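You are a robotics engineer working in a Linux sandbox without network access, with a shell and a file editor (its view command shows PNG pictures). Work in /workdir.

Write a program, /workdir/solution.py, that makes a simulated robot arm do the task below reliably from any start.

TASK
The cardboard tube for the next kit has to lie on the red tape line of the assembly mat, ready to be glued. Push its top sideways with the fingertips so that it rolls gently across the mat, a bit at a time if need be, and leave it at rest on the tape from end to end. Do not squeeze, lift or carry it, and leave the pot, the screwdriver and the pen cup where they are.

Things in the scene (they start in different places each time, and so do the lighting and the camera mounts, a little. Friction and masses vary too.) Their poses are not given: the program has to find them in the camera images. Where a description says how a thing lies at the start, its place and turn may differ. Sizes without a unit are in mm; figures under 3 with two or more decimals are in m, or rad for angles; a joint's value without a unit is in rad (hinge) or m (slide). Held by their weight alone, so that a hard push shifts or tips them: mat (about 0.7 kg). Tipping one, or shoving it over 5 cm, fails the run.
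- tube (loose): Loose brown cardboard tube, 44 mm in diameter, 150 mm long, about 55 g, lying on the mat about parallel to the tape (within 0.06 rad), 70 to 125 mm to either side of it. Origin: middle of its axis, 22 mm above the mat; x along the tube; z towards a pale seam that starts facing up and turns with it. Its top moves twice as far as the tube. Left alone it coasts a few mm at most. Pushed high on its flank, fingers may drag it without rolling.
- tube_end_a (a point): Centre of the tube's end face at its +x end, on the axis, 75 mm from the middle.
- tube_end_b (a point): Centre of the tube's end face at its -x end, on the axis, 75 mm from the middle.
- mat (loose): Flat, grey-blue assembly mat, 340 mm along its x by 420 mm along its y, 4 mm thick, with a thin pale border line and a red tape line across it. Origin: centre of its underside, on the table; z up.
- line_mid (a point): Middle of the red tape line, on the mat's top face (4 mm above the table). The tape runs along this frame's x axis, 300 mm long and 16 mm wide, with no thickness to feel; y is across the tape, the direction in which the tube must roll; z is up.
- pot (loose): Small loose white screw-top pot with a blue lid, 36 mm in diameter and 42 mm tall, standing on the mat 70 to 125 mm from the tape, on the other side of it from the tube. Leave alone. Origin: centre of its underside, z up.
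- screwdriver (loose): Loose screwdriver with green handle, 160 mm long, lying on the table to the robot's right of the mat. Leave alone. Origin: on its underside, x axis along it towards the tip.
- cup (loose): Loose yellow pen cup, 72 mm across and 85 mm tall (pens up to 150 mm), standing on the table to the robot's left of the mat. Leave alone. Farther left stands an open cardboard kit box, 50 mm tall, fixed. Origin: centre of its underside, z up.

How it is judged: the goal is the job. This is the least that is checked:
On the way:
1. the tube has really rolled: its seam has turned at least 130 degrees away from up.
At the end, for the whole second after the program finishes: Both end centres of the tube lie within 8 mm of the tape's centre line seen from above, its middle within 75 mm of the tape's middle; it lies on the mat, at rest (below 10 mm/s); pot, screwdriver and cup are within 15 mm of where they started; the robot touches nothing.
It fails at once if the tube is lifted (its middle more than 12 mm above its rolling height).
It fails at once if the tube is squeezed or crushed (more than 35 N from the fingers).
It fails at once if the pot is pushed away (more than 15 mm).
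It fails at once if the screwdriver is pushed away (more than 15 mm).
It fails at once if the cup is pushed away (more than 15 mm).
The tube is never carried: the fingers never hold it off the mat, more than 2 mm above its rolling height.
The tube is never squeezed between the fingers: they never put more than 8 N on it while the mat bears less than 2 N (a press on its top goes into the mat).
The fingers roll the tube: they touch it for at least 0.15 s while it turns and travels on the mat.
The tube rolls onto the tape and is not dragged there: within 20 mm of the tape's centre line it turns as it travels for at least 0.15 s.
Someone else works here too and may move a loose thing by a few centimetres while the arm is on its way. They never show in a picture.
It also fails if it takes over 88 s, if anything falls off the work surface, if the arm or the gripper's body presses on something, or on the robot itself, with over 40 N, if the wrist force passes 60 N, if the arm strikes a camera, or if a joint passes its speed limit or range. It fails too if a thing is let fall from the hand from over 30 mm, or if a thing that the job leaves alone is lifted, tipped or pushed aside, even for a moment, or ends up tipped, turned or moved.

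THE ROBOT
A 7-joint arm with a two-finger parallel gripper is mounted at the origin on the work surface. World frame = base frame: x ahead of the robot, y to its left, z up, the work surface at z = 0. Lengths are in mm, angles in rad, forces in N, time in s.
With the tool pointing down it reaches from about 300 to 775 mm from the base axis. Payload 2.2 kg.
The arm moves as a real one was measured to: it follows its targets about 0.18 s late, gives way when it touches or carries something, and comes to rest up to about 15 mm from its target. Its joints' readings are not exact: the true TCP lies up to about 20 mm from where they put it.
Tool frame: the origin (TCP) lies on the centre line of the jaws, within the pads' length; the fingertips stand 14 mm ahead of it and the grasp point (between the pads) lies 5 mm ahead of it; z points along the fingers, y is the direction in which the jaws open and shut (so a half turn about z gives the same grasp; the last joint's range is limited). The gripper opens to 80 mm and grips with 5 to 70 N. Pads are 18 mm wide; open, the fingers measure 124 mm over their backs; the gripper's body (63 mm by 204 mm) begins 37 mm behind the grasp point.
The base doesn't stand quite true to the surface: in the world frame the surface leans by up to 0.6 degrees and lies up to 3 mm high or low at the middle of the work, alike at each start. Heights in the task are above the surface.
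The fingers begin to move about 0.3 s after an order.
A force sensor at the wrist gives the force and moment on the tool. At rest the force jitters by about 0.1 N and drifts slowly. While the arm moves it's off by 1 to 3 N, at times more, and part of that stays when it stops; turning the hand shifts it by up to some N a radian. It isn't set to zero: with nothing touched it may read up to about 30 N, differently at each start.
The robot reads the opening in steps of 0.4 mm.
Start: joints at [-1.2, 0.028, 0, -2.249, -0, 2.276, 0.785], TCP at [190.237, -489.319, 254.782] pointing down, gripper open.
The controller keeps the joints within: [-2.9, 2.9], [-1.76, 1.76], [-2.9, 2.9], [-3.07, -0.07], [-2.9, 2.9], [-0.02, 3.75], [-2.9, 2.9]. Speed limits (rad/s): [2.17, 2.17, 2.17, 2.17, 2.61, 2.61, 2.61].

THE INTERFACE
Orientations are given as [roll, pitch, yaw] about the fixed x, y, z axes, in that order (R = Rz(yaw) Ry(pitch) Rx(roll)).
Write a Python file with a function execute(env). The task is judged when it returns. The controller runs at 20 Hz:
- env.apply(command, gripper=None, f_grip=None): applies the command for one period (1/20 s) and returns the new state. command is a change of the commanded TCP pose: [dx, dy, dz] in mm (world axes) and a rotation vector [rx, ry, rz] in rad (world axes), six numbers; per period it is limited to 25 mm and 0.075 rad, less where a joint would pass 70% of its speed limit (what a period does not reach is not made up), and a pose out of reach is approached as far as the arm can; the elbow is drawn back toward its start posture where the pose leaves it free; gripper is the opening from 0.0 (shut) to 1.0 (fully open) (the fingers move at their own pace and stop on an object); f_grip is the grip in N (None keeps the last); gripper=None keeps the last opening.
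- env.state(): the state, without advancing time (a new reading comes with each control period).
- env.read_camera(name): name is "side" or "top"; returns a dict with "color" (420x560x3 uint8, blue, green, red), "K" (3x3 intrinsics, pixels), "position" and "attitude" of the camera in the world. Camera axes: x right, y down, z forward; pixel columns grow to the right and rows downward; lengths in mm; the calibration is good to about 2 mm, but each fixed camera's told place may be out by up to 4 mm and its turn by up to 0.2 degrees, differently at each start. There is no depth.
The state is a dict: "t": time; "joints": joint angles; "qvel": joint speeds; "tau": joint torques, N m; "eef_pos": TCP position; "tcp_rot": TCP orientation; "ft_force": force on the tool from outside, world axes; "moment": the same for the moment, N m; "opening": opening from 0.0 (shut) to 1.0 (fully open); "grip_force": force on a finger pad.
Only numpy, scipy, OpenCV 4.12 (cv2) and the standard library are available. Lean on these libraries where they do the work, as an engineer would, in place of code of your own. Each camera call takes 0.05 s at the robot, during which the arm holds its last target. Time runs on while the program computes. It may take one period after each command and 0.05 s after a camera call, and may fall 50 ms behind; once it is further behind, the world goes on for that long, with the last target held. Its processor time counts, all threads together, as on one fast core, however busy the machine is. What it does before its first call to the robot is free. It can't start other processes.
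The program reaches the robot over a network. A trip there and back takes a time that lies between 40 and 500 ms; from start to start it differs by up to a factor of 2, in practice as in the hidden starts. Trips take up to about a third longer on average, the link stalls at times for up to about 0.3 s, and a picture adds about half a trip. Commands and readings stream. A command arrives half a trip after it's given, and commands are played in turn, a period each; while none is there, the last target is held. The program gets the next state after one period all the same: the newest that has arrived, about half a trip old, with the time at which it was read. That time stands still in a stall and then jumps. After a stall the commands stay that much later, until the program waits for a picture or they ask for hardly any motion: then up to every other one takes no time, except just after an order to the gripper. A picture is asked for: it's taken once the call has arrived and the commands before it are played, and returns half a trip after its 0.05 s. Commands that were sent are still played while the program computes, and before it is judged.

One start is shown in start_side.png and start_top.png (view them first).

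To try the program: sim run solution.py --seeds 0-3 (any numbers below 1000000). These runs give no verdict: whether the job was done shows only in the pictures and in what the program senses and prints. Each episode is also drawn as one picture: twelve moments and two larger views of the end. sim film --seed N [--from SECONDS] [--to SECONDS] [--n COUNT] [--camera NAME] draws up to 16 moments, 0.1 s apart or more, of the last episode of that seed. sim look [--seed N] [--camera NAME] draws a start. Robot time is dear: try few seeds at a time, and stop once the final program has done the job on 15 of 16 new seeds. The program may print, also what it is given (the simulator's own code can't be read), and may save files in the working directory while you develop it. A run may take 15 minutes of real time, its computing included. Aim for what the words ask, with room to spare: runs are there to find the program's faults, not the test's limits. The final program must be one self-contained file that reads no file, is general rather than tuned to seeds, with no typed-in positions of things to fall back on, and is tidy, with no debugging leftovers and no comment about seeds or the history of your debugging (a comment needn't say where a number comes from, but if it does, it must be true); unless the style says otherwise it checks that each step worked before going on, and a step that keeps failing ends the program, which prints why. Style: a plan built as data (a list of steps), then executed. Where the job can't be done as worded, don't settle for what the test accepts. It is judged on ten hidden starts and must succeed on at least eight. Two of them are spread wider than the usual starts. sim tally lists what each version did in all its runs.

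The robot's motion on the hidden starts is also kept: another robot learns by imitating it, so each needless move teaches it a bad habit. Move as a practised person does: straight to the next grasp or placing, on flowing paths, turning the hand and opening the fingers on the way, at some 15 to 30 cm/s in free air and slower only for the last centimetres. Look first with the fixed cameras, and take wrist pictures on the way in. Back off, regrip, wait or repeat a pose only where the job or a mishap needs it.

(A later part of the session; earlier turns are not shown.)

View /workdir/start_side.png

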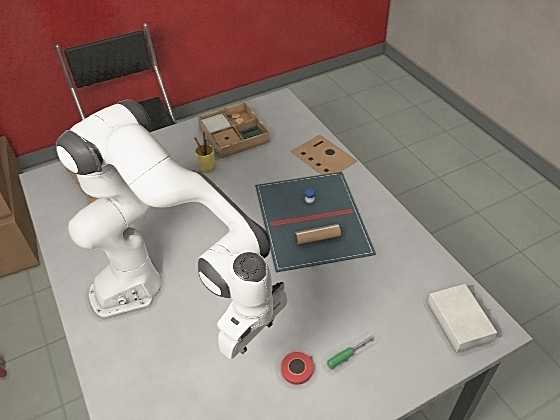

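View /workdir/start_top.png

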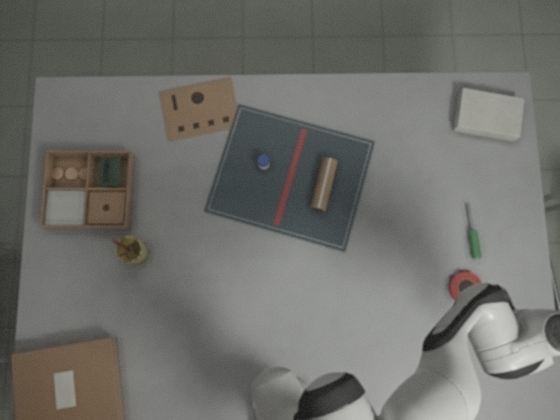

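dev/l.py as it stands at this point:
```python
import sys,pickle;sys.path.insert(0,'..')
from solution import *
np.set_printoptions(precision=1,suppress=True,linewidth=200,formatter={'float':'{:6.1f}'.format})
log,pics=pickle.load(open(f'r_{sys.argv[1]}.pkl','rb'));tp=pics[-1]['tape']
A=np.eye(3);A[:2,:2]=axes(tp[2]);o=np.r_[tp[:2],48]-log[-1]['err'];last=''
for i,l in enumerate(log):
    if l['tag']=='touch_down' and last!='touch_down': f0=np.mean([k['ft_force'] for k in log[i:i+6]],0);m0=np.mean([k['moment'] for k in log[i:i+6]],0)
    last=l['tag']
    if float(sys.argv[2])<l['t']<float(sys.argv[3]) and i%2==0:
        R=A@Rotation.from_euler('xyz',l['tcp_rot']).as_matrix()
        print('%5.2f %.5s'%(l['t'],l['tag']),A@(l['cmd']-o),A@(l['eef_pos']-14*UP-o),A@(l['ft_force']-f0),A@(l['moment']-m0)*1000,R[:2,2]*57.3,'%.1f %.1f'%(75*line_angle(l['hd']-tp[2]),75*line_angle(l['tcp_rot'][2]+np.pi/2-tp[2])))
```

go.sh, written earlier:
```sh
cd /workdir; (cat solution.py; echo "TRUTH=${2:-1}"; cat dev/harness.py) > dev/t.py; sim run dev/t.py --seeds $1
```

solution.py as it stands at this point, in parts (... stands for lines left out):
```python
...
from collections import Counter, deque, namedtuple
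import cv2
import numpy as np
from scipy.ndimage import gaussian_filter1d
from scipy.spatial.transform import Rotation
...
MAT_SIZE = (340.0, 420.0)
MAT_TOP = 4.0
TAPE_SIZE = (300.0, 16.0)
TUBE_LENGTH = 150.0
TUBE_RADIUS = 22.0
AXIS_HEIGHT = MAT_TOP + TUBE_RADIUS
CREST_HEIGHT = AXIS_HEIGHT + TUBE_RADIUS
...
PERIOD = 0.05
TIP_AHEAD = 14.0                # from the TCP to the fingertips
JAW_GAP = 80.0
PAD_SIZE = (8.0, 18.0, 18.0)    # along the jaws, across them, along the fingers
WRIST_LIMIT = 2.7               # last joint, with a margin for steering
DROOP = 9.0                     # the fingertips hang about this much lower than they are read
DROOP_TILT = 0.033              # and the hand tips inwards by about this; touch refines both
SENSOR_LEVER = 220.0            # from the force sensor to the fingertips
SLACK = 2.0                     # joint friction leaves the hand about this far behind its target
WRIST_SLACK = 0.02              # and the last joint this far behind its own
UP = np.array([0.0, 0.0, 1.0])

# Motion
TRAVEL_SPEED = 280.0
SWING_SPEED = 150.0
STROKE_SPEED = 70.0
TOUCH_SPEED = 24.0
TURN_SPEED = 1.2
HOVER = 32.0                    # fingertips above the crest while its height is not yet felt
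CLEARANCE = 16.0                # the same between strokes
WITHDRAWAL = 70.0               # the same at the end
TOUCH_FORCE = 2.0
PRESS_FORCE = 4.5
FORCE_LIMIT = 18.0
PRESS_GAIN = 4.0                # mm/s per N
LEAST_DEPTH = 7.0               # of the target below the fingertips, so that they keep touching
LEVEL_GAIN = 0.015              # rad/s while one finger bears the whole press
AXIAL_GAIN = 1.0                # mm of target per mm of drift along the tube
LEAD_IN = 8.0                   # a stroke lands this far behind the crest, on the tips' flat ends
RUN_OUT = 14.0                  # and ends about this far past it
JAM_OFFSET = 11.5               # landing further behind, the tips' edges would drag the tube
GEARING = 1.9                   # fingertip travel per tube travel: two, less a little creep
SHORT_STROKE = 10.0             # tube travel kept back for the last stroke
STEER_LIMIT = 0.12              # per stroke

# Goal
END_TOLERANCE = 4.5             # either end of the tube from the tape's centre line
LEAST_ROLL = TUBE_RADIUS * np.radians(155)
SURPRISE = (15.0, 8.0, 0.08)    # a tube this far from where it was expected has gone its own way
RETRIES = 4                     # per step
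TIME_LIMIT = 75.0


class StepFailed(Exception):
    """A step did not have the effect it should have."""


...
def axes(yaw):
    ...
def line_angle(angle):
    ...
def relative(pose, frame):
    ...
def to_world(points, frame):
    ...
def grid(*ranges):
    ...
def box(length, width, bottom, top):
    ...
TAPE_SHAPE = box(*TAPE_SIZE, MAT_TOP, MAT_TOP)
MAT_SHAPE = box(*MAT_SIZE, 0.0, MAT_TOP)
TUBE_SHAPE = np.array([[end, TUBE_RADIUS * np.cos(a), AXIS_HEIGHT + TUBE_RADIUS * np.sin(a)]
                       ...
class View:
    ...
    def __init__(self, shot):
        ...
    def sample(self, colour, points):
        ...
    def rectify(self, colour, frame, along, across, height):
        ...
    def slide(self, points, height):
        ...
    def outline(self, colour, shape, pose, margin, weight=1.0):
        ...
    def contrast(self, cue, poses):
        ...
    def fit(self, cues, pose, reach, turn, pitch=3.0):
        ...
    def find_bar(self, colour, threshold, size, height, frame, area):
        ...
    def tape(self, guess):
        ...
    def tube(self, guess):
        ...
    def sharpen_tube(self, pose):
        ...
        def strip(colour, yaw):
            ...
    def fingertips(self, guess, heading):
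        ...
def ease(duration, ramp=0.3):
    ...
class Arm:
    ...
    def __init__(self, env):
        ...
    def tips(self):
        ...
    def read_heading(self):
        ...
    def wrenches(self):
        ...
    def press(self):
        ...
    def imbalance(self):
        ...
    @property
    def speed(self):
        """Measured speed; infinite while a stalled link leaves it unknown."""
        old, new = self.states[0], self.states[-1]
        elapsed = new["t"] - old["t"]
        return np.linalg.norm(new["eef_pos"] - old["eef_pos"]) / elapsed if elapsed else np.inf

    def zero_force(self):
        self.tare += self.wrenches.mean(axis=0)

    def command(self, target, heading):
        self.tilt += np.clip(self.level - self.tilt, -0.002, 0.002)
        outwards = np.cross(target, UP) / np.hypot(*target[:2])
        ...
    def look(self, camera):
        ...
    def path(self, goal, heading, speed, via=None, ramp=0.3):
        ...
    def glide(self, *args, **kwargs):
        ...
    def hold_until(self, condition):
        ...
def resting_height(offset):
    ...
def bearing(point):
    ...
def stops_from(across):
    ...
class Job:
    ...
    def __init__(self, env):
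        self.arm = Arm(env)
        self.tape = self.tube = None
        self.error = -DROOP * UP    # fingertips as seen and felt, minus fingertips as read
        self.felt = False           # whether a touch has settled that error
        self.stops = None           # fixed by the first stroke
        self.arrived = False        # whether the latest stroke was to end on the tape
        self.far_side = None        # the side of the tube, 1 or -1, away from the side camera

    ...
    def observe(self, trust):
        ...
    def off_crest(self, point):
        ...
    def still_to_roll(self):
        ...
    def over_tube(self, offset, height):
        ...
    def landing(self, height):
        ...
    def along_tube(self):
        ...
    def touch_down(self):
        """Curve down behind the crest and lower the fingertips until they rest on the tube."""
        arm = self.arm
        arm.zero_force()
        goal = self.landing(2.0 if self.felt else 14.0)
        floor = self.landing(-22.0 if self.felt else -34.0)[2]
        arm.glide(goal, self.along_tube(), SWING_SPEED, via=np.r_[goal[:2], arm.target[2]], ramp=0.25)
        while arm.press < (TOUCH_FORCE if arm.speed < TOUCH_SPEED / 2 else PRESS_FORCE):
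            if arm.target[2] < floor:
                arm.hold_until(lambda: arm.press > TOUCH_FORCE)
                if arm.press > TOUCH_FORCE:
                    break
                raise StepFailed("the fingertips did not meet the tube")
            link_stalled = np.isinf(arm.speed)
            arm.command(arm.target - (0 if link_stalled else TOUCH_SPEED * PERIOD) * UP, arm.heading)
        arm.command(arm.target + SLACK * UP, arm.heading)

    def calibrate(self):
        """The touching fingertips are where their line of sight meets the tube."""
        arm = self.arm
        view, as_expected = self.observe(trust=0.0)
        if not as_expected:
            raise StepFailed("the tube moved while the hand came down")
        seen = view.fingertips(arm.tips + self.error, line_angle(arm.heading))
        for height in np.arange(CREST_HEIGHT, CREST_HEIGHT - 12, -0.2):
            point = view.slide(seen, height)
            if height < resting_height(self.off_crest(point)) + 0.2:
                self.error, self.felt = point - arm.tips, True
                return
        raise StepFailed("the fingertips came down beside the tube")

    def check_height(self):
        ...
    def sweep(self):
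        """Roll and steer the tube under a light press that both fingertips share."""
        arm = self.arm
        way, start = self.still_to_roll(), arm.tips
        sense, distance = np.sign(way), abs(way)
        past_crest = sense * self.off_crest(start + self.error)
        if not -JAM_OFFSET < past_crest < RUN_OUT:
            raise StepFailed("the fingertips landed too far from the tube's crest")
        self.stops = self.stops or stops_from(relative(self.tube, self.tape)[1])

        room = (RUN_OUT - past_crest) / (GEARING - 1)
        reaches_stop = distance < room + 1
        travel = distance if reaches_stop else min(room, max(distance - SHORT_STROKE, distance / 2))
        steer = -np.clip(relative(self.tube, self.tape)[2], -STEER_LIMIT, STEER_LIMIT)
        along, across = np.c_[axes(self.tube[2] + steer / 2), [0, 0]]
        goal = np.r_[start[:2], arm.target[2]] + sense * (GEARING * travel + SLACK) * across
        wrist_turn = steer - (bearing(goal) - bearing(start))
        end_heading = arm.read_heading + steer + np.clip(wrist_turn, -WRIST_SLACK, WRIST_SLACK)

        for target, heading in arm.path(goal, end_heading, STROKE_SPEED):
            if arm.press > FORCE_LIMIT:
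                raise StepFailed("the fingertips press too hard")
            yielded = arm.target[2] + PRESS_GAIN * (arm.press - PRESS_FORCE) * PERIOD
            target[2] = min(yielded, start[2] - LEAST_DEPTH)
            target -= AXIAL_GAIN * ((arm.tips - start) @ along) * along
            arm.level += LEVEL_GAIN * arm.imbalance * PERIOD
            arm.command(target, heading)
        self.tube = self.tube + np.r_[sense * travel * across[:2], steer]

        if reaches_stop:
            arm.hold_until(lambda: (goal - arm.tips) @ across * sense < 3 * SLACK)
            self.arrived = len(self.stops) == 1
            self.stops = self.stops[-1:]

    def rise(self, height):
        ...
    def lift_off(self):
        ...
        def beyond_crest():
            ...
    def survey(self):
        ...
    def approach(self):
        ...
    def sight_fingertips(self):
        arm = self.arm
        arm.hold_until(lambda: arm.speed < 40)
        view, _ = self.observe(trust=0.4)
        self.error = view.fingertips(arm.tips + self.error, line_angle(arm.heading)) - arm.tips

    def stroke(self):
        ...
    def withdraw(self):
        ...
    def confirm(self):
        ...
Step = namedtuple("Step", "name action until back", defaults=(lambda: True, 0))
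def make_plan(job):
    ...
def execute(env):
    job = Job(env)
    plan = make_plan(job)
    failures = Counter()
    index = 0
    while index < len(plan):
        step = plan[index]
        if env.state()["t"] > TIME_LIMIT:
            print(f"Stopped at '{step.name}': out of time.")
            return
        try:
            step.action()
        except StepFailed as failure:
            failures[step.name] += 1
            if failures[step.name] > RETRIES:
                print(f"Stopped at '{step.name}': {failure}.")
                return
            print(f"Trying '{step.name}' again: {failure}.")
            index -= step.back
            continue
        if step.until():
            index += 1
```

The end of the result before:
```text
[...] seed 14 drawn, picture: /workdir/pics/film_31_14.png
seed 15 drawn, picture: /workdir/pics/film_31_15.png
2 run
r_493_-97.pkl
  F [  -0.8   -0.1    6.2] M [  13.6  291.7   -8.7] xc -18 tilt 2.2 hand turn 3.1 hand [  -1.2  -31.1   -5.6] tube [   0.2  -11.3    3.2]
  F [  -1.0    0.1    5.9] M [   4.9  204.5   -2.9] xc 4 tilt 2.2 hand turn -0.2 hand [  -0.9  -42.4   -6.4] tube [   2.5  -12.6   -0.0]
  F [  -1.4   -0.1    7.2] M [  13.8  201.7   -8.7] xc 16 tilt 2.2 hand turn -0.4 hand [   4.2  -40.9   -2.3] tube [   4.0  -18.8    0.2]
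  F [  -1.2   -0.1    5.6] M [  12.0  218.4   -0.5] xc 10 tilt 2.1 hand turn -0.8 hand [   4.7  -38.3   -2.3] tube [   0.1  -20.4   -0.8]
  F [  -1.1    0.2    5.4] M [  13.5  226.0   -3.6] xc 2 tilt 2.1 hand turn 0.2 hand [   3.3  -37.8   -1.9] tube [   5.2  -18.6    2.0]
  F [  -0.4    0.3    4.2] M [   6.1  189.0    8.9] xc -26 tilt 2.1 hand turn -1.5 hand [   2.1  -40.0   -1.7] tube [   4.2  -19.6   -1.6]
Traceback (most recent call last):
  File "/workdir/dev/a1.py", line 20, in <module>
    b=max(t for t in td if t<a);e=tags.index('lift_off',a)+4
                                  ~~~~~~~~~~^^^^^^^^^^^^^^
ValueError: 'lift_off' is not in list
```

```bash
cd /workdir/dev; cat > a5.py <<'E'
import sys,pickle,glob;sys.path.insert(0,'..')
from solution import *
np.set_printoptions(linewidth=250,formatter={'float':'{:5.1f}'.format})
for f in sum((sorted(glob.glob(a)) for a in sys.argv[1:]),[]):
    log,pics=pickle.load(open(f,'rb'));err=log[-1]['err'];tp=pics[-1]['tape'];n=axes(tp[2])[1]
    tags=[l['tag'] for l in log];o=[]
    for p in pics[1:3]:
        g=p['s']['eef_pos']-14*UP+err;o.append(n@(View(p).fingertips(g,line_angle(p['s']['tcp_rot'][2]+np.pi/2))-g)[:2])
    print(f,'yaw %.0f'%(tp[2]*57),np.array(o))
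    for a in [i for i in range(1,len(log)) if tags[i]=='sweep'!=tags[i-1]]:
        e=a
        while tags[e]=='sweep':e+=1
        X=np.array([l['eef_pos']+err for l in log[a:e+8]]);y=(X[:,:2]-log[a]['tube'][:2])@n;sg=np.sign(y[-1]-y[0])
        p=[p for p in pics if p['s']['t']>log[e]['t']][0];v=View(p);t=(v.tube(p['tube'])-log[a]['tube'])[:2]@n
        g=p['s']['eef_pos']-14*UP+err
        try:pad=n@(v.fingertips(g,line_angle(p['s']['tcp_rot'][2]+np.pi/2))-g)[:2]
        except StepFailed:pad=99
        h=np.maximum.accumulate((y-y[0])*sg)
        print('  %+d in %5.1f hand %4.1f tube %4.1f out %4.1f drop %.1f pad %4.1f'%(sg,y[0]*sg,h[-1],t*sg,(y[-1]-t)*sg,X[4:-8,2].max()-X[-8:,2].min(),pad),np.interp(np.arange(1,h[-1],5),h,X[:,2]-X[3,2]))
E
python3 a5.py 'r_*.pkl' old3/r_526_-10.pkl old3/r_591_94.pkl; python3 l.py 510_107 23.5 26.2 | cut -c1-150
```

```text
r_493_-97.pkl yaw -16 [  2.0   1.0]
  -1 in  -1.4 hand 31.1 tube  8.6 out 21.1 drop 5.6 pad -1.8 [ -0.0  -0.1  -0.2  -0.3  -0.8  -1.5  -5.5]
  -1 in  -6.2 hand 42.4 tube 12.6 out 23.5 drop 6.6 pad -1.9 [ -0.0  -0.1  -0.1  -0.2  -0.5  -1.0  -1.6  -2.5  -4.5]
  -1 in  -5.8 hand 40.9 tube 16.9 out 18.2 drop 2.4 pad -2.7 [  0.0   0.0   0.0   0.0  -0.1  -0.3  -0.6  -1.1]
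  -1 in  -4.5 hand 38.5 tube 17.2 out 16.8 drop 2.3 pad -1.5 [  0.0   0.1   0.1  -0.0  -0.2  -0.5  -1.0  -1.7]
  -1 in  -4.3 hand 37.9 tube 17.6 out 16.0 drop 2.0 pad -1.4 [  0.0   0.0   0.1   0.0  -0.1  -0.4  -0.8  -1.4]
  -1 in  -5.1 hand 40.0 tube 18.6 out 16.3 drop 1.8 pad -2.2 [  0.0   0.0   0.0   0.0  -0.0  -0.2  -0.6  -1.0]
  -1 in  -4.8 hand 31.8 tube 14.0 out 13.0 drop 0.5 pad -8.2 [ -0.0   0.0   0.0  -0.0  -0.0  -0.2  -0.4]
r_497_57.pkl yaw 13 [ -0.3   1.3]
  -1 in  -3.1 hand 37.4 tube 19.5 out 14.8 drop 1.5 pad -1.9 [ -0.0  -0.0   0.0  -0.0   0.0  -0.2  -0.5  -1.2]
  -1 in  -7.0 hand 45.0 tube 21.9 out 16.2 drop 2.0 pad  0.9 [ -0.0  -0.0   0.0   0.0  -0.0   0.0  -0.0  -0.4  -1.0]
  -1 in  -7.3 hand 46.0 tube 17.1 out 21.6 drop 3.9 pad -3.1 [  0.0   0.1   0.1   0.1   0.1   0.0  -0.2  -0.6  -1.3  -3.6]
  -1 in  -5.6 hand 41.1 tube 13.7 out 21.8 drop 3.2 pad  0.1 [ -0.0   0.0   0.0   0.0  -0.0  -0.2  -0.5  -1.1  -3.0]
  -1 in  -5.6 hand 42.2 tube 20.4 out 16.3 drop 1.4 pad -6.1 [ -0.1  -0.1   0.0   0.0   0.0  -0.0  -0.1  -0.6  -1.2]
r_510_107.pkl yaw -16 [  2.8   1.3]
  -1 in   0.7 hand 20.7 tube 10.5 out 10.9 drop 1.2 pad  1.1 [ -0.1  -0.2  -0.3  -0.6]
  -1 in  -5.4 hand 38.2 tube 12.0 out 20.8 drop 4.1 pad  2.0 [ -0.1  -0.1  -0.2  -0.3  -0.3  -0.7  -1.3  -2.4]
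  -1 in  -4.1 hand 34.5 tube 16.9 out 13.5 drop 1.5 pad -0.8 [ -0.0  -0.2  -0.2  -0.3  -0.2  -0.6  -1.2]
  -1 in  -4.3 hand 35.6 tube 15.5 out 15.8 drop 2.2 pad  0.2 [  0.0  -0.1  -0.2  -0.2  -0.4  -0.8  -1.4]
  -1 in  -3.3 hand 31.5 tube 11.1 out 17.1 drop 2.8 pad -10.4 [ -0.0  -0.2  -0.3  -0.4  -0.6  -1.1  -2.2]
  -1 in   1.8 hand  5.8 tube  0.6 out  7.0 drop 0.4 pad -11.6 [ -0.4]
  -1 in   2.2 hand  5.0 tube  1.4 out  5.9 drop 0.1 pad -8.9 [ -0.0]
r_542_14.pkl yaw -12 [  2.8   1.2]
  +1 in  -8.6 hand 50.1 tube 25.0 out 16.5 drop 2.1 pad -1.1 [  0.1   0.2   0.3   0.3   0.4   0.3   0.3   0.2  -0.1  -0.7]
  +1 in  -6.2 hand 45.6 tube 19.3 out 19.2 drop 4.6 pad -0.3 [ -0.0  -0.0   0.0   0.1  -0.0  -0.2  -0.4  -0.9  -1.9]
  +1 in  -5.6 hand 41.6 tube 17.8 out 18.3 drop 3.1 pad -1.0 [  0.1   0.1   0.2   0.1  -0.0  -0.3  -0.8  -1.5  -2.7]
  +1 in  -6.1 hand 42.5 tube 16.7 out 19.7 drop 2.9 pad -8.5 [ -0.1  -0.3  -0.3  -0.3  -0.4  -0.5  -0.8  -1.4  -2.4]
  +1 in   0.7 hand  8.3 tube  4.3 out  4.7 drop -0.0 pad -8.7 [  0.0   0.1]
r_581_39.pkl yaw 10 [  1.6   0.6]
  -1 in  -4.4 hand 39.9 tube 18.2 out 17.2 drop 2.3 pad -5.2 [ -0.0  -0.1  -0.1  -0.2  -0.1  -0.2  -0.4  -1.1]
  -1 in  -7.3 hand 46.5 tube 21.2 out 18.0 drop 2.8 pad  1.5 [  0.0   0.1   0.1   0.1   0.1   0.1   0.0  -0.3  -1.0  -2.4]
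  -1 in  -6.9 hand 45.5 tube 18.4 out 20.2 drop 3.2 pad -1.7 [ -0.0   0.1   0.1   0.1   0.1   0.0  -0.2  -0.7  -1.5]
  -1 in  -6.1 hand 33.5 tube 15.7 out 11.7 drop 0.5 pad -2.3 [  0.0   0.1   0.1   0.1   0.1   0.1  -0.2]
  -1 in  -6.7 hand 22.2 tube  9.8 out  5.7 drop 0.0 pad -6.8 [  0.0   0.1   0.1   0.1   0.1]
r_602_-25.pkl yaw 10 [  1.2   1.9]
  -1 in  -5.5 hand 42.7 tube 22.2 out 14.9 drop 1.2 pad -1.0 [ -0.0  -0.0   0.1   0.1   0.2   0.2   0.2   0.1  -0.6]
  -1 in  -8.2 hand 47.7 tube 23.4 out 16.0 drop 2.0 pad  1.0 [ -0.0   0.1   0.1   0.2   0.3   0.3   0.3   0.0  -0.4  -1.3]
  -1 in  -8.5 hand 47.6 tube 21.9 out 17.2 drop 2.0 pad -0.7 [  0.1   0.2   0.4   0.4   0.4   0.4   0.3  -0.1  -0.5  -1.3]
  -1 in  -7.2 hand 44.8 tube 21.4 out 16.2 drop 1.9 pad -0.7 [  0.0   0.2   0.4   0.5   0.5   0.5   0.3  -0.1  -0.8]
  -1 in  -7.5 hand 28.6 tube 13.6 out  7.5 drop 0.1 pad  0.6 [  0.1   0.3   0.3   0.3   0.3   0.3]
  -1 in  -6.6 hand 20.7 tube  9.0 out  5.0 drop 0.1 pad -7.3 [  0.0   0.1   0.1   0.1]
old3/r_526_-10.pkl yaw -11 [  0.8  -1.0]
  +1 in  -5.0 hand 47.1 tube 24.1 out 17.7 drop 2.7 pad -1.7 [  0.0   0.1   0.1   0.1   0.0  -0.0  -0.2  -0.6  -1.2  -2.3]
  +1 in  -6.0 hand 48.6 tube 22.3 out 19.9 drop 3.9 pad -2.9 [  0.0   0.1   0.2   0.2   0.3   0.1  -0.1  -0.6  -1.3  -2.6]
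  +1 in  -6.4 hand 46.8 tube 23.2 out 17.2 drop 2.4 pad -4.2 [  0.1   0.1   0.2   0.3   0.4   0.3   0.1  -0.3  -0.8  -1.8]
  +1 in  -6.7 hand 47.2 tube 22.8 out 17.7 drop 1.9 pad -3.9 [  0.1   0.2   0.3   0.4   0.4   0.3   0.1  -0.2  -0.6  -1.4]
old3/r_591_94.pkl yaw -8 [  3.2   1.7]
  +1 in  -7.3 hand 50.7 tube 25.7 out 17.7 drop 1.8 pad  0.3 [  0.1   0.3   0.4   0.5   0.5   0.4   0.3   0.3  -0.0  -0.6]
  +1 in  -7.5 hand 50.6 tube 20.4 out 21.7 drop 3.6 pad -0.2 [ -0.1   0.0   0.1   0.1   0.2   0.2   0.2  -0.0  -0.4  -1.0]
  +1 in  -5.9 hand 45.3 tube 21.5 out 17.9 drop 1.9 pad -3.3 [  0.1   0.2   0.2   0.2   0.2   0.2  -0.0  -0.3  -0.6]
  +1 in  -6.6 hand 32.5 tube 14.4 out 11.5 drop 0.2 pad -2.5 [ -0.1  -0.0   0.0   0.1   0.1  -0.0  -0.1]
  +1 in   2.6 hand  3.8 tube  2.6 out  3.8 drop -0.0 pad -4.1 [  0.1]
23.51 touch [  13.5  -11.4   69.4] [  19.1  -11.4   68.0] [   0.2    0.0   -0.2] [   3.1   16.4   -2.8] [   2.6    0.6] 3.0 1.7
23.57 touch [  18.2   -4.4   65.5] [  18.5  -11.6   67.5] [   0.1   -0.2    0.2] [  -4.9   11.5   -1.3] [   2.5    0.5] 2.3 1.7
23.57 touch [  22.3    1.8   56.0] [  18.5  -11.6   67.5] [   0.1   -0.2    0.2] [  -4.9   11.5   -1.3] [   2.5    0.5] 1.6 1.7
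23.80 touch [  25.2    6.1   41.0] [  17.7  -10.8   67.2] [  -0.1   -0.1    0.3] [   0.3    0.9   -0.1] [   2.5    0.5] 0.9 1.8
23.91 touch [  26.7    8.5   20.9] [  17.4   -9.9   67.3] [   0.1    0.0   -0.1] [   2.5   -2.2   -2.0] [   2.5    0.5] 0.2 1.9
24.00 touch [  27.1    9.0    4.9] [  16.9   -9.1   67.0] [  -0.3    0.2    0.6] [ -26.6   -6.2   -6.0] [   2.5    0.5] -0.3 2.1
24.11 touch [  27.1    9.0    1.8] [  16.5   -6.7   63.9] [   0.3   -0.3    1.2] [ -21.3   22.7   -1.3] [   2.3    0.5] -0.4 2.4
24.20 touch [  27.1    9.0   -0.6] [  17.3   -3.5   56.5] [   1.2   -1.3    1.7] [  28.3   -6.6   13.8] [   2.2    0.4] -0.4 2.3
24.30 touch [  27.1    9.0   -3.0] [  18.4   -0.2   41.8] [  -0.4    0.1    0.8] [  26.2  -35.3    3.2] [   2.1    0.5] -0.4 2.0
24.40 touch [  27.1    9.0   -5.4] [  18.9    1.7   22.9] [  -0.4    0.1    0.5] [  33.8  -26.9   13.9] [   2.0    0.4] -0.4 1.6
24.51 touch [  27.1    9.0   -7.8] [  19.2    2.4    6.4] [   0.3    0.8   -1.9] [   0.4  -19.5    6.8] [   1.7    0.3] -0.4 1.3
24.60 touch [  27.1    9.0  -10.2] [  20.3    3.1   -0.3] [  -3.0   -1.1   10.7] [ -83.9   39.9   11.2] [   1.7    0.4] -0.4 1.2
24.69 sweep [  27.1    9.0   -8.1] [  22.3    4.2    0.4] [   0.6    0.4    0.5] [  -2.7  -67.7   -6.5] [   2.0    0.5] -0.3 1.2
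24.81 sweep [  25.9    7.4   -9.8] [  22.7    4.4   -0.1] [  -0.4   -0.1    2.8] [   5.7   -0.8    5.0] [   2.0    0.5] -0.1 1.2
24.89 sweep [  24.3    2.8  -10.8] [  22.9    4.5   -0.1] [  -0.6   -0.0    3.2] [  -2.7    1.9  -11.3] [   2.0    0.5] 0.8 1.2
24.99 sweep [  22.4   -3.3  -11.4] [  23.2    4.7   -0.2] [  -0.5   -0.1    3.5] [  22.7   10.5   -0.4] [   2.1    0.6] 1.9 1.2
25.10 sweep [  20.8   -7.9  -11.9] [  23.2    4.7   -0.2] [  -0.6   -0.1    3.4] [   1.2   27.2   -0.4] [   2.1    0.6] 2.7 1.2
25.21 sweep [  20.3   -9.5  -12.3] [  23.3    4.7   -0.2] [  -0.7    0.0    4.8] [  -2.5  117.9   -2.6] [   2.2    0.6] 3.0 1.2
25.29 sweep [  20.3   -9.5  -12.4] [  23.4    4.8   -0.2] [  -1.1    0.1    5.1] [  -0.8  173.6   -7.0] [   2.2    0.6] 3.0 1.2
25.39 sweep [  20.3   -9.5  -12.4] [  23.6    4.2   -0.3] [  -1.5   -0.1    6.8] [  62.7  301.3   15.4] [   2.2    0.6] 3.0 1.1
25.49 sweep [  20.3   -9.5  -12.4] [  24.4    2.5   -0.5] [  -2.1   -0.2   11.0] [  86.4  623.3  -10.1] [   2.3    0.7] 3.0 1.2
25.59 sweep [  20.3   -9.5  -12.4] [  25.3    0.4   -0.6] [  -2.5   -0.4   11.9] [  41.1  843.3    7.9] [   2.4    0.7] 3.0 1.4
25.69 sweep [  20.3   -9.5  -12.4] [  25.6   -1.0   -0.5] [  -2.7   -0.6   11.4] [  26.1  935.7   -9.1] [   2.4    0.7] 3.0 1.5
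25.81 sweep [  20.3   -9.5  -12.4] [  25.6   -1.6   -0.5] [  -2.1   -0.2   11.2] [  27.7  764.7  -21.7] [   2.3    0.7] 3.0 1.5
25.89 sweep [  20.3   -9.5  -12.4] [  25.6   -1.6   -0.5] [  -2.1   -0.1   11.0] [  25.3  749.2  -25.0] [   2.3    0.7] 3.0 1.5
25.96 sweep [  20.3   -9.5  -12.4] [  25.6   -1.6   -0.5] [  -2.2   -0.1   11.0] [  26.7  749.5  -25.6] [   2.4    0.7] 3.0 1.5
26.11 sweep [  20.3   -9.5  -12.4] [  25.6   -1.6   -0.5] [  -2.0   -0.1   11.1] [  23.5  737.4  -29.7] [   2.3    0.7] 3.0 1.5
```

```bash
cd /workdir; python3 - <<'E'
s=open('solution.py').read()
def rep(a,b):
    global s
    assert s.count(a)==1,a
    s=s.replace(a,b)
def block(a,b,new):
    global s
    i=s.index(a);s=s[:i]+new+(s[s.index(b,i):] if b else '')
rep("GEARING = 1.9                   # fingertip travel per tube travel: two, less a little creep","GEARING = 2.1                   # fingertip travel per tube travel: two, plus a little creep")
rep("LEAD_IN = 8.0","LEAD_IN = 8.5");rep("JAM_OFFSET = 11.5","JAM_OFFSET = 12.5");rep("RUN_OUT = 14.0","RUN_OUT = 14.5")
rep("WITHDRAWAL = 70.0","WITHDRAWAL = 60.0");rep("STROKE_SPEED = 70.0","STROKE_SPEED = 80.0")
rep("WRIST_SLACK = 0.02 ","PULL_IN = 5.0                   # a descending hand stays about this much nearer the base than told\nLAG = 0.2                       # the hand runs on for about this long after its target stops\nWRIST_SLACK = 0.02 ")
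rep("# and the last joint this far behind its own","# friction leaves the last joint about this far behind its target")
block("    @property\n    def speed","    def zero_force",'''    @property
    def stalled(self):
        """Whether the link has stopped bringing new readings."""
        return self.states[0]["t"] == self.states[-1]["t"]

    @property
    def velocity(self):
        old, new = self.states[0], self.states[-1]
        return (new["eef_pos"] - old["eef_pos"]) / max(new["t"] - old["t"], PERIOD)

    def slower_than(self, speed):
        return not self.stalled and np.linalg.norm(self.velocity) < speed

''')
block("        goal = self.landing(2.0 if","    def calibrate",'''        from_afar = arm.target[2] > self.landing(CLEARANCE + 5)[2]
        aim = self.landing(14.0 if from_afar else 2.0)
        floor = self.landing(-22.0 if self.felt else -34.0)[2]
        across = np.r_[axes(self.tube[2])[1], 0]
        goal = aim + np.r_[PULL_IN * axes(bearing(aim))[0], 0] + (0 if from_afar else self.trim) * across
        arm.glide(goal, self.along_tube(), SWING_SPEED, via=np.r_[goal[:2], arm.target[2]], ramp=0.25)
        arm.hold_until(lambda: arm.tips[2] < goal[2] + 22)

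        def touching():
            return arm.press > (TOUCH_FORCE if arm.slower_than(TOUCH_SPEED / 2) else PRESS_FORCE)

        while not touching() and arm.target[2] > floor:
            arm.command(arm.target - (0 if arm.stalled else TOUCH_SPEED * PERIOD) * UP, arm.heading)
        arm.hold_until(touching)
        if not touching():
            raise StepFailed("the fingertips did not meet the tube")
        if not from_afar:
            self.trim = np.clip(self.trim + 0.7 * (aim - arm.tips) @ across, -4, 4)
        arm.command(arm.target + SLACK * UP, arm.heading)

''')
rep("        self.stops = None  ","        self.trim = 0.0             # sideways correction of the aim, learnt from the landings\n        self.stops = None  ")
block("        goal = np.r_[start[:2], arm.target[2]] + sense","    def rise",'''        forward = sense * across
        goal = np.r_[start[:2], arm.target[2]] + GEARING * travel * forward
        wrist_turn = steer - (bearing(goal) - bearing(start))
        end_heading = arm.read_heading + steer + np.clip(wrist_turn, -WRIST_SLACK, WRIST_SLACK)

        def press_at(place, heading):
            if arm.press > FORCE_LIMIT:
                raise StepFailed("the fingertips press too hard")
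            height = arm.target[2] + PRESS_GAIN * (arm.press - PRESS_FORCE) * PERIOD
            place = place - AXIAL_GAIN * ((arm.tips - start) @ along) * along
            arm.level += LEVEL_GAIN * arm.imbalance * PERIOD
            arm.command(np.r_[place[:2], min(height, start[2] - LEAST_DEPTH)], heading)

        end = goal + SLACK * forward
        for place, heading in arm.path(end, end_heading, STROKE_SPEED):
            press_at(place, heading)
        self.tube = self.tube + np.r_[travel * forward[:2], steer]
        if not reaches_stop:
            return

        # The last millimetres count: lead the hand on until it is about to reach the goal.
        for _ in range(round(1 / PERIOD)):
            shortfall = (goal - arm.tips - LAG * arm.velocity) @ forward
            if shortfall < 1 and arm.slower_than(STROKE_SPEED / 2):
                break
            if arm.slower_than(STROKE_SPEED / 2):
                end = end + min(0.2 * shortfall, 1.0) * forward
            press_at(end, end_heading)
        self.arrived = len(self.stops) == 1
        self.stops = self.stops[-1:]

''')
rep("arm.hold_until(lambda: arm.speed < 40)","arm.hold_until(lambda: arm.slower_than(40))")
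rep("        if step.until():","        failures[step.name] = 0\n        if step.until():")
rep("# per step\n","# in a row, per step\n")
open('solution.py','w').write(s)
E
mkdir -p dev/old4; mv dev/r_*.pkl dev/old4/
bash dev/go.sh 15-20; cd dev; python3 a5.py 'r_*.pkl' | cut -c1-70
```

```text
seed 15: stopped at 24.67 s: the program stopped with an error, or used up its computing time (24.67 s, 0.55 s of it while the program computed)
  peaks (forces smoothed over 0.04 s; joint_speed as a share of its limit): {'wrist_N': 11.35, 'joint_speed': 0.28}
  printed:
    Traceback (most recent call last):
      File "/workdir/dev/t.py", line 673, in execute
        j.arm.glide(np.array([330,-380,230.]),j.arm.heading-.6,400); j.arm.hold_until(lambda:j.arm.speed<80)
                                                                     ~~~~~~~~~~~~~~~~^^^^^^^^^^^^^^^^^^^^^^^
      File "/workdir/dev/t.py", line 360, in hold_until
        if condition():
           ~~~~~~~~~^^
      File "/workdir/dev/t.py", line 673, in <lambda>
        j.arm.glide(np.array([330,-380,230.]),j.arm.heading-.6,400); j.arm.hold_until(lambda:j.arm.speed<80)
                                                                                             ^^^^^^^^^^^
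    AttributeError: 'Arm' object has no attribute 'speed'
      6.5 land off 2.8 dz 0.0 err [-11.    3.3  -6.5] lvl 1.9 tube [ 3.7 76.5 -1.1]
      10.6 land off 8.4 dz 0.2 err [-11.    3.3  -6.6] lvl 2.4 tube [ 7.7 62.5 -0.3]
      14.2 land off 8.1 dz 0.2 err [-11.    3.3  -6.9] lvl 1.9 tube [12.4 43.8  0.4]
      17.5 land off 7.6 dz 0.1 err [-11.    3.3  -7. ] lvl 2.2 tube [16.9 24.4 -0.4]
      20.6 land off 7.6 dz 0.1 err [-11.    3.3  -7. ] lvl 2.2 tube [22.6 11.2  0.1]
    The tube lies on the tape, its ends within 3.6 mm of the centre line.
    end 22.5 side [30.   3.1  0.5] tape [510.5 107.7 -15.6] q7 -0.34
seed 16: stopped at 21.10 s: the program stopped with an error, or used up its computing time (21.1 s, 0.55 s of it while the program computed)
  peaks (forces smoothed over 0.04 s; joint_speed as a share of its limit): {'wrist_N': 8.33, 'joint_speed': 0.33}
  printed:
    Traceback (most recent call last):
      File "/workdir/dev/t.py", line 673, in execute
        j.arm.glide(np.array([330,-380,230.]),j.arm.heading-.6,400); j.arm.hold_until(lambda:j.arm.speed<80)
                                                                     ~~~~~~~~~~~~~~~~^^^^^^^^^^^^^^^^^^^^^^^
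      File "/workdir/dev/t.py", line 360, in hold_until
        if condition():
           ~~~~~~~~~^^
      File "/workdir/dev/t.py", line 673, in <lambda>
        j.arm.glide(np.array([330,-380,230.]),j.arm.heading-.6,400); j.arm.hold_until(lambda:j.arm.speed<80)
                                                                                             ^^^^^^^^^^^
    AttributeError: 'Arm' object has no attribute 'speed'
      5.5 land off -4.4 dz 0.0 err [-3.8  6.1 -8.8] lvl 1.9 tube [-20.9 -92.9   2.7]
      8.3 land off -6.6 dz 0.0 err [-3.8  6.1 -8.9] lvl 2.5 tube [-18.2 -73.6   0.3]
      11.3 land off -7.9 dz -0.1 err [-3.8  6.1 -8.8] lvl 2.2 tube [-16.1 -53.4   1. ]
      14.1 land off -9.1 dz -0.3 err [-3.8  6.1 -8.5] lvl 2.4 tube [-15.2 -30.8   0.3]
      17.1 land off -4.1 dz 0.0 err [-3.8  6.1 -8.5] lvl 2.3 tube [-14.9  -8.3   0.6]
    The tube lies on the tape, its ends within 2.3 mm of the centre line.
    end 19.0 side [-14.3   1.1   1.2] tape [613.8   9.7  -4.9] q7 2.49
seed 17: stopped at 22.39 s: the program stopped with an error, or used up its computing time (22.39 s, 0.61 s of it while the program computed)
  peaks (forces smoothed over 0.04 s; joint_speed as a share of its limit): {'wrist_N': 9.7, 'joint_speed': 0.35}
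  printed:
    Traceback (most recent call last):
      File "/workdir/dev/t.py", line 673, in execute
        j.arm.glide(np.array([330,-380,230.]),j.arm.heading-.6,400); j.arm.hold_until(lambda:j.arm.speed<80)
                                                                     ~~~~~~~~~~~~~~~~^^^^^^^^^^^^^^^^^^^^^^^
      File "/workdir/dev/t.py", line 360, in hold_until
        if condition():
           ~~~~~~~~~^^
      File "/workdir/dev/t.py", line 673, in <lambda>
        j.arm.glide(np.array([330,-380,230.]),j.arm.heading-.6,400); j.arm.hold_until(lambda:j.arm.speed<80)
                                                                                             ^^^^^^^^^^^
    AttributeError: 'Arm' object has no attribute 'speed'
      5.8 land off 5.5 dz 0.0 err [-7.5  7.5 -8.6] lvl 1.9 tube [-12.4  89.7   1. ]
      9.3 land off 9.0 dz 0.1 err [-7.5  7.5 -8.7] lvl 2.6 tube [-9.4 70.6  1.2]
      12.4 land off 9.4 dz 0.2 err [-7.5  7.5 -8.9] lvl 2.5 tube [-6.5 47.7 -0.2]
      15.6 land off 9.0 dz 0.1 err [-7.5  7.5 -9.1] lvl 2.3 tube [-6.3 24.7 -0.6]
      18.6 land off 5.9 dz 0.2 err [-7.5  7.5 -9.3] lvl 2.3 tube [-5.9 10.  -0.1]
    The tube lies on the tape, its ends within 1.3 mm of the centre line.
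    end 20.6 side [-4.2 -1.2 -0.1] tape [ 598.3 -103.7   -4.3] q7 2.23
seed 18: stopped at 26.07 s: the program stopped with an error, or used up its computing time (26.07 s, 0.72 s of it while the program computed)
  peaks (forces smoothed over 0.04 s; joint_speed as a share of its limit): {'wrist_N': 10.02, 'joint_speed': 0.31}
  printed:
    Traceback (most recent call last):
      File "/workdir/dev/t.py", line 673, in execute
        j.arm.glide(np.array([330,-380,230.]),j.arm.heading-.6,400); j.arm.hold_until(lambda:j.arm.speed<80)
                                                                     ~~~~~~~~~~~~~~~~^^^^^^^^^^^^^^^^^^^^^^^
      File "/workdir/dev/t.py", line 360, in hold_until
        if condition():
           ~~~~~~~~~^^
      File "/workdir/dev/t.py", line 673, in <lambda>
        j.arm.glide(np.array([330,-380,230.]),j.arm.heading-.6,400); j.arm.hold_until(lambda:j.arm.speed<80)
                                                                                             ^^^^^^^^^^^
    AttributeError: 'Arm' object has no attribute 'speed'
      6.5 land off 7.8 dz 0.0 err [-9.1 14.2 -9.1] lvl 1.9 tube [25.9 98.8  0. ]
      9.6 land off 8.0 dz 0.1 err [-9.1 14.2 -9.2] lvl 2.2 tube [27.7 79.6 -0.1]
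      12.8 land off 8.2 dz 0.1 err [-9.1 14.2 -9.3] lvl 2.3 tube [31.5 59.8 -0.8]
      16.1 land off 7.5 dz 0.2 err [-9.1 14.2 -9.6] lvl 2.2 tube [35.8 41.6  1.7]
      19.2 land off 7.3 dz 0.2 err [-9.1 14.2 -9.7] lvl 2.3 tube [41.2 24.  -2.1]
      22.2 land off 8.8 dz -0.1 err [-9.1 14.2 -9.7] lvl 2.2 tube [46.2 10.8  0.1]
    The tube lies on the tape, its ends within 0.8 mm of the centre line.
    end 23.9 side [53.6  0.4  0.4] tape [584.9  44.8 -14.2] q7 -0.51
seed 19: stopped at 27.44 s: the program stopped with an error, or used up its computing time (27.44 s, 0.64 s of it while the program computed)
  peaks (forces smoothed over 0.04 s; joint_speed as a share of its limit): {'wrist_N': 10.66, 'joint_speed': 0.31}
  printed:
    Traceback (most recent call last):
      File "/workdir/dev/t.py", line 673, in execute
        j.arm.glide(np.array([330,-380,230.]),j.arm.heading-.6,400); j.arm.hold_until(lambda:j.arm.speed<80)
                                                                     ~~~~~~~~~~~~~~~~^^^^^^^^^^^^^^^^^^^^^^^
      File "/workdir/dev/t.py", line 360, in hold_until
        if condition():
           ~~~~~~~~~^^
      File "/workdir/dev/t.py", line 673, in <lambda>
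        j.arm.glide(np.array([330,-380,230.]),j.arm.heading-.6,400); j.arm.hold_until(lambda:j.arm.speed<80)
                                                                                             ^^^^^^^^^^^
    AttributeError: 'Arm' object has no attribute 'speed'
      6.6 land off 4.3 dz 0.0 err [-9.8  4.1 -8.5] lvl 1.9 tube [ -8.7 105.2   0.5]
      9.7 land off 7.7 dz 0.2 err [-9.8  4.1 -8.6] lvl 2.2 tube [-5.4 88.8 -0.8]
      13.1 land off 8.2 dz 0.1 err [-9.8  4.1 -8.7] lvl 2.4 tube [-1.1 69.6 -0.6]
      16.5 land off 8.9 dz 0.1 err [-9.8  4.1 -8.8] lvl 2.5 tube [ 3.4 49.7 -0. ]
      20.0 land off 9.5 dz 0.1 err [-9.8  4.1 -8.9] lvl 1.9 tube [10.2 28.8 -0.2]
      23.2 land off 5.7 dz 0.1 err [-9.8  4.1 -9. ] lvl 2.2 tube [16.2 10.2 -1. ]
    The tube lies on the tape, its ends within 1.1 mm of the centre line.
    end 25.2 side [23.  -0.2 -0.9] tape [595.1  61.2 -14.9] q7 -0.45
seed 20: stopped at 19.40 s: the program stopped with an error, or used up its computing time (19.4 s, 0.53 s of it while the program computed)
  peaks (forces smoothed over 0.04 s; joint_speed as a share of its limit): {'wrist_N': 9.35, 'joint_speed': 0.39}
  printed:
    Traceback (most recent call last):
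      File "/workdir/dev/t.py", line 673, in execute
        j.arm.glide(np.array([330,-380,230.]),j.arm.heading-.6,400); j.arm.hold_until(lambda:j.arm.speed<80)
                                                                     ~~~~~~~~~~~~~~~~^^^^^^^^^^^^^^^^^^^^^^^
      File "/workdir/dev/t.py", line 360, in hold_until
        if condition():
           ~~~~~~~~~^^
      File "/workdir/dev/t.py", line 673, in <lambda>
        j.arm.glide(np.array([330,-380,230.]),j.arm.heading-.6,400); j.arm.hold_until(lambda:j.arm.speed<80)
                                                                                             ^^^^^^^^^^^
    AttributeError: 'Arm' object has no attribute 'speed'
      5.8 land off 4.8 dz 0.0 err [-7.3  0.9 -6.6] lvl 1.9 tube [-2.7 73.5  3.3]
      9.3 land off 8.7 dz 0.3 err [-7.3  0.9 -6.8] lvl 1.9 tube [ 0.2 55.3  0.9]
      12.7 land off 9.4 dz 0.1 err [-7.3  0.9 -6.9] lvl 2.3 tube [ 2.4 33.   0.7]
      15.8 land off 8.2 dz 0.3 err [-7.3  0.9 -7.2] lvl 2.0 tube [ 2.8 11.1  1.1]
    The tube lies on the tape, its ends within 0.3 mm of the centre line.
    end 17.6 side [ 3.5 -0.1 -0.2] tape [525.2 -67.3   1.2] q7 2.21
seed 15 drawn, picture: /workdir/pics/film_37_15.png
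seed 16 drawn, picture: /workdir/pics/film_37_16.png
seed 17 drawn, picture: /workdir/pics/film_37_17.png
seed 18 drawn, picture: /workdir/pics/film_37_18.png
seed 19 drawn, picture: /workdir/pics/film_37_19.png
seed 20 drawn, picture: /workdir/pics/film_37_20.png
6 run
```

```bash
cd /workdir; sed -i 's/j.arm.speed<80/j.arm.slower_than(80)/' dev/harness.py; python3 - <<'E'
s=open('solution.py').read()
def rep(a,b):
    global s
    assert s.count(a)==1,a
    s=s.replace(a,b)
rep('''        self.stops = self.stops or stops_from(relative(self.tube, self.tape)[1])
''','''        lengthwise, sideways, skew = relative(self.tube, self.tape)
        if self.stops is None:
            self.stops, self.lane = stops_from(sideways), np.clip(lengthwise, -LANE, LANE)
''')
rep("-np.clip(relative(self.tube, self.tape)[2], -STEER_LIMIT","-np.clip(skew, -STEER_LIMIT")
rep("        end = goal + SLACK * forward\n","        lean = np.clip(self.lane - lengthwise, *LEAN_RANGE)\n        end = goal + SLACK * forward + lean * along\n")
rep("        self.arrived = False        #","        self.lane = None            # place along the tape to keep the tube at, likewise\n        self.arrived = False        #")
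rep("STEER_LIMIT = 0.12 ","LANE = 20.0                     # the tube is drawn to within this of the tape's middle\nLEAN_RANGE = (-10.0, 4.0)       # of a stroke against lengthwise creep; outwards it eases the press\nSTEER_LIMIT = 0.12 ")
rep("FORCE_LIMIT = 18.0","FORCE_LIMIT = 20.0")
open('solution.py','w').write(s)
E
bash dev/go.sh 18-19
(cat solution.py; echo TRUTH=1; cat <<'E'
_sv=Job.survey
def sv(j):
    _sv(j); j.tube=j.tube+np.array([-22,-35,.12])*(1 if int(j.tape[0]/20)%2 else -1); print('falsified',int(j.tape[0]/20)%2)
Job.survey=sv
E
cat dev/harness.py) > dev/t2.py; sim run dev/t2.py --seeds 21-23; cd dev; python3 a5.py 'r_*.pkl' | cut -c1-70; python3 l.py $(ls r_595* | sed 's/r_//;s/.pkl//') 3.5 13.2 | cut -c1-82
```

```text
seed 18: ran (28.59 s, 0.83 s of it while the program computed)
  peaks (forces smoothed over 0.04 s; joint_speed as a share of its limit): {'wrist_N': 10.32, 'joint_speed': 0.3}
  printed:
      6.5 land off 7.8 dz 0.0 err [-9.1 14.2 -9.1] lvl 1.9 tube [25.9 98.8  0. ]
      9.6 land off 7.6 dz 0.2 err [-9.1 14.2 -9.2] lvl 2.2 tube [24.5 82.  -0.9]
      12.9 land off 8.0 dz 0.1 err [-9.1 14.2 -9.3] lvl 2.2 tube [25.6 65.7  0. ]
      16.3 land off 7.7 dz -0.0 err [-9.1 14.2 -9.3] lvl 2.3 tube [26.9 47.2 -0.1]
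      19.6 land off 8.4 dz -0.0 err [-9.1 14.2 -9.3] lvl 2.3 tube [29.1 27.5 -2.2]
      22.8 land off 6.9 dz 0.0 err [-9.1 14.2 -9.3] lvl 2.2 tube [29.6 11.1 -0.2]
    The tube lies on the tape, its ends within 1.4 mm of the centre line.
    end 24.7 side [31.6  0.3 -1.1] tape [584.9  44.7 -14.2] q7 -0.51
    TOP TRUTH [32.7 -1.8 -1.8] end err 3.7
    log 584_44
seed 19: ran (29.78 s, 0.68 s of it while the program computed)
  peaks (forces smoothed over 0.04 s; joint_speed as a share of its limit): {'wrist_N': 10.47, 'joint_speed': 0.31}
  printed:
      6.6 land off 4.3 dz 0.0 err [-9.8  4.1 -8.5] lvl 1.9 tube [ -8.7 105.2   0.5]
      9.7 land off 7.7 dz 0.2 err [-9.8  4.1 -8.6] lvl 2.2 tube [-5.4 88.8 -0.8]
      13.0 land off 8.0 dz 0.1 err [-9.8  4.1 -8.8] lvl 2.3 tube [-2.8 70.1 -1. ]
      16.6 land off 7.6 dz 0.0 err [-9.8  4.1 -8.8] lvl 2.5 tube [-1.1 50.5  0.4]
      20.0 land off 7.4 dz 0.1 err [-9.8  4.1 -8.9] lvl 2.4 tube [ 0.6 31.1 -0.7]
      23.4 land off 6.8 dz -0.0 err [-9.8  4.1 -8.9] lvl 2.2 tube [ 1.5 12.6 -1.2]
    The tube lies on the tape, its ends within 2.5 mm of the centre line.
    end 25.5 side [ 2.6  1.1 -1.4] tape [595.   61.  -14.8] q7 -0.44
    TOP TRUTH [ 3.6  0.7 -3. ] end err 3.7
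    log 594_61
seed 18 drawn, picture: /workdir/pics/film_39_18.png
seed 19 drawn, picture: /workdir/pics/film_39_19.png
2 run
seed 21: ran (28.92 s, 0.76 s of it while the program computed)
  peaks (forces smoothed over 0.04 s; joint_speed as a share of its limit): {'wrist_N': 11.3, 'joint_speed': 0.27}
  printed:
    falsified 0
      6.5 land off 3.9 dz 0.0 err [-12.    1.8  -8.4] lvl 1.9 tube [  7.5 118.6  -3.1]
      9.8 land off 8.7 dz 0.1 err [-12.    1.8  -8.5] lvl 2.0 tube [ 11.1 102.9   0.4]
      13.6 land off 8.0 dz 0.2 err [-12.    1.8  -8.7] lvl 2.6 tube [15.4 80.9 -1.1]
      16.8 land off 9.1 dz 0.0 err [-12.    1.8  -8.7] lvl 1.8 tube [17.6 59.9 -1. ]
      20.0 land off 8.9 dz -0.1 err [-12.    1.8  -8.6] lvl 2.1 tube [18.3 37.3 -2.3]
      23.2 land off 8.9 dz -0.1 err [-12.    1.8  -8.5] lvl 1.9 tube [18.3 15.1 -0.6]
    The tube lies on the tape, its ends within 2.1 mm of the centre line.
    end 25.2 side [19.8 -1.4 -0.7] tape [559.1 -64.5 -14.1] q7 -0.68
    TOP TRUTH [20.  -1.7 -2. ] end err 3.7
    log 559_-64
seed 22: ran (28.77 s, 0.8 s of it while the program computed)
  peaks (forces smoothed over 0.04 s; joint_speed as a share of its limit): {'wrist_N': 9.32, 'joint_speed': 0.31}
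  printed:
    falsified 1
      6.6 land off 1.4 dz 0.0 err [-11.    6.3  -8.7] lvl 1.9 tube [  4.5 121.7   3.5]
      9.8 land off 7.8 dz 0.1 err [-11.    6.3  -8.8] lvl 2.4 tube [  6.7 106.7  -1.7]
      13.0 land off 9.3 dz 0.1 err [-11.    6.3  -8.9] lvl 2.2 tube [10.1 85.  -0. ]
      16.2 land off 9.0 dz 0.1 err [-11.    6.3  -8.9] lvl 2.6 tube [11.8 61.7 -1.7]
      19.5 land off 9.6 dz -0.0 err [-11.    6.3  -8.9] lvl 2.1 tube [11.7 38.8 -0.8]
      22.6 land off 8.0 dz 0.3 err [-11.    6.3  -9.2] lvl 1.7 tube [10.8 14.9 -0.4]
    The tube lies on the tape, its ends within 3.5 mm of the centre line.
    end 24.9 side [13.6 -3.1 -0.4] tape [626.2 -20.1   5.6] q7 2.19
    TOP TRUTH [ 7.  -5.4 -3.4] end err 8.8
    log 626_-20
seed 23: ran (25.6 s, 0.62 s of it while the program computed)
  peaks (forces smoothed over 0.04 s; joint_speed as a share of its limit): {'wrist_N': 8.83, 'joint_speed': 0.32}
  printed:
    falsified 0
      5.8 land off -5.2 dz 0.0 err [-15.2   3.8  -8.4] lvl 1.9 tube [  10.8 -105.    -2.1]
      8.7 land off -5.5 dz 0.3 err [-15.2   3.8  -8.8] lvl 1.9 tube [ 11.1 -85.4   1. ]
      11.5 land off -6.9 dz 0.1 err [-15.2   3.8  -8.8] lvl 2.1 tube [  9.5 -66.6  -0.9]
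      14.4 land off -8.2 dz -0.0 err [-15.2   3.8  -8.8] lvl 2.2 tube [  8.6 -45.8   1. ]
      17.0 land off -8.4 dz -0.1 err [-15.2   3.8  -8.7] lvl 2.0 tube [  8.1 -22.9   0.2]
      19.6 land off -2.9 dz 0.2 err [-15.2   3.8  -9. ] lvl 1.8 tube [ 7.2 -9.2  0. ]
    The tube lies on the tape, its ends within 4.0 mm of the centre line.
    end 21.5 side [6.9 3.  1. ] tape [596.2  77.4 -13. ] q7 -0.40
    TOP TRUTH [6.7 0.7 0.1] end err 0.8
    log 596_77
seed 21 drawn, picture: /workdir/pics/film_42_21.png
seed 22 drawn, picture: /workdir/pics/film_42_22.png
seed 23 drawn, picture: /workdir/pics/film_42_23.png
3 run
r_559_-64.pkl yaw -14 [ -4.1  -0.0]
  -1 in  -4.2 hand 34.0 tube 15.3 out 14.5 drop 0.7 pad  1.3 [  0.0   
  -1 in  -8.6 hand 41.6 tube 22.5 out 10.5 drop 0.0 pad  0.4 [ -0.1   
  -1 in  -8.0 hand 41.3 tube 21.3 out 12.0 drop 0.6 pad -0.9 [ -0.0  -
  -1 in  -9.2 hand 44.3 tube 23.2 out 12.0 drop 0.7 pad  1.0 [ -0.0  -
  -1 in  -9.0 hand 43.8 tube 23.3 out 11.6 drop 0.4 pad -0.9 [  0.0   
  -1 in  -8.9 hand 30.7 tube 16.3 out  5.5 drop 0.1 pad -3.4 [  0.0   
r_584_44.pkl yaw -14 [ -0.5   0.8]
  -1 in  -8.1 hand 41.5 tube 14.9 out 18.5 drop 3.4 pad -4.3 [ -0.0  -
  -1 in  -7.7 hand 41.6 tube 14.1 out 19.9 drop 3.4 pad -2.8 [ -0.1  -
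  -1 in  -8.2 hand 41.8 tube 17.6 out 16.0 drop 1.9 pad -2.7 [ -0.0  -
  -1 in  -7.8 hand 41.0 tube 19.5 out 13.8 drop 1.5 pad -2.7 [  0.1   
  -1 in  -8.5 hand 34.8 tube 16.3 out 10.0 drop 0.6 pad -3.0 [ -0.0  -
  -1 in  -6.9 hand 21.0 tube 10.2 out  3.8 drop 0.1 pad -8.2 [ -0.1  -
r_594_61.pkl yaw -15 [  2.6   0.8]
  -1 in  -4.6 hand 33.8 tube 16.3 out 12.8 drop 1.1 pad -1.8 [ -0.0  -
  -1 in  -8.0 hand 41.0 tube 18.0 out 15.0 drop 1.8 pad -2.2 [ -0.1  -
  -1 in  -8.2 hand 41.0 tube 18.9 out 13.9 drop 1.4 pad -1.4 [ -0.0  -
  -1 in  -7.7 hand 39.5 tube 19.0 out 12.8 drop 1.2 pad  1.9 [  0.1   
  -1 in  -7.7 hand 39.9 tube 18.1 out 14.1 drop 1.3 pad  1.8 [ -0.1  -
  -1 in  -6.9 hand 23.9 tube 11.3 out  5.7 drop 0.0 pad -1.2 [ -0.2  -
r_596_77.pkl yaw -13 [  2.2   0.4]
  +1 in  -4.9 hand 40.2 tube 20.3 out 14.7 drop 1.4 pad -1.4 [  0.1   
  +1 in  -5.4 hand 41.6 tube 19.4 out 16.0 drop 1.5 pad -5.0 [  0.0  -
  +1 in  -7.0 hand 43.2 tube 21.8 out 14.4 drop 0.8 pad -3.8 [  0.1   
  +1 in  -8.1 hand 45.7 tube 24.2 out 13.2 drop 1.0 pad -5.2 [  0.1   
  +1 in  -8.4 hand 27.5 tube 13.8 out  5.3 drop -0.1 pad -5.2 [  0.0  
  +1 in  -2.8 hand 19.1 tube 12.8 out  3.4 drop 0.0 pad -8.3 [  0.0  -
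r_626_-20.pkl yaw 6 [  3.9   0.8]
  -1 in  -1.3 hand 31.0 tube 15.3 out 14.4 drop 0.4 pad  2.6 [  0.0   
  -1 in  -7.9 hand 44.1 tube 22.4 out 13.8 drop 0.4 pad  0.7 [ -0.0   
  -1 in  -9.3 hand 47.1 tube 24.1 out 13.7 drop 0.5 pad  2.5 [  0.0   
  -1 in  -9.1 hand 46.3 tube 23.9 out 13.2 drop 0.3 pad  1.4 [  0.0   
  -1 in  -9.7 hand 47.2 tube 25.3 out 12.2 drop -0.0 pad  0.2 [  0.1  
  -1 in  -7.9 hand 33.2 tube 18.2 out  7.0 drop 0.0 pad  1.4 [  0.0   
ls: cannot access 'r_595*': No such file or directory
Traceback (most recent call last):
  File "/workdir/dev/l.py", line 4, in <module>
    log,pics=pickle.load(open(f'r_{sys.argv[1]}.pkl','rb'));tp=pics[-1]['tape']
                         ~~~~^^^^^^^^^^^^^^^^^^^^^^^^^^^^^
FileNotFoundError: [Errno 2] No such file or directory: 'r_3.5.pkl'
```

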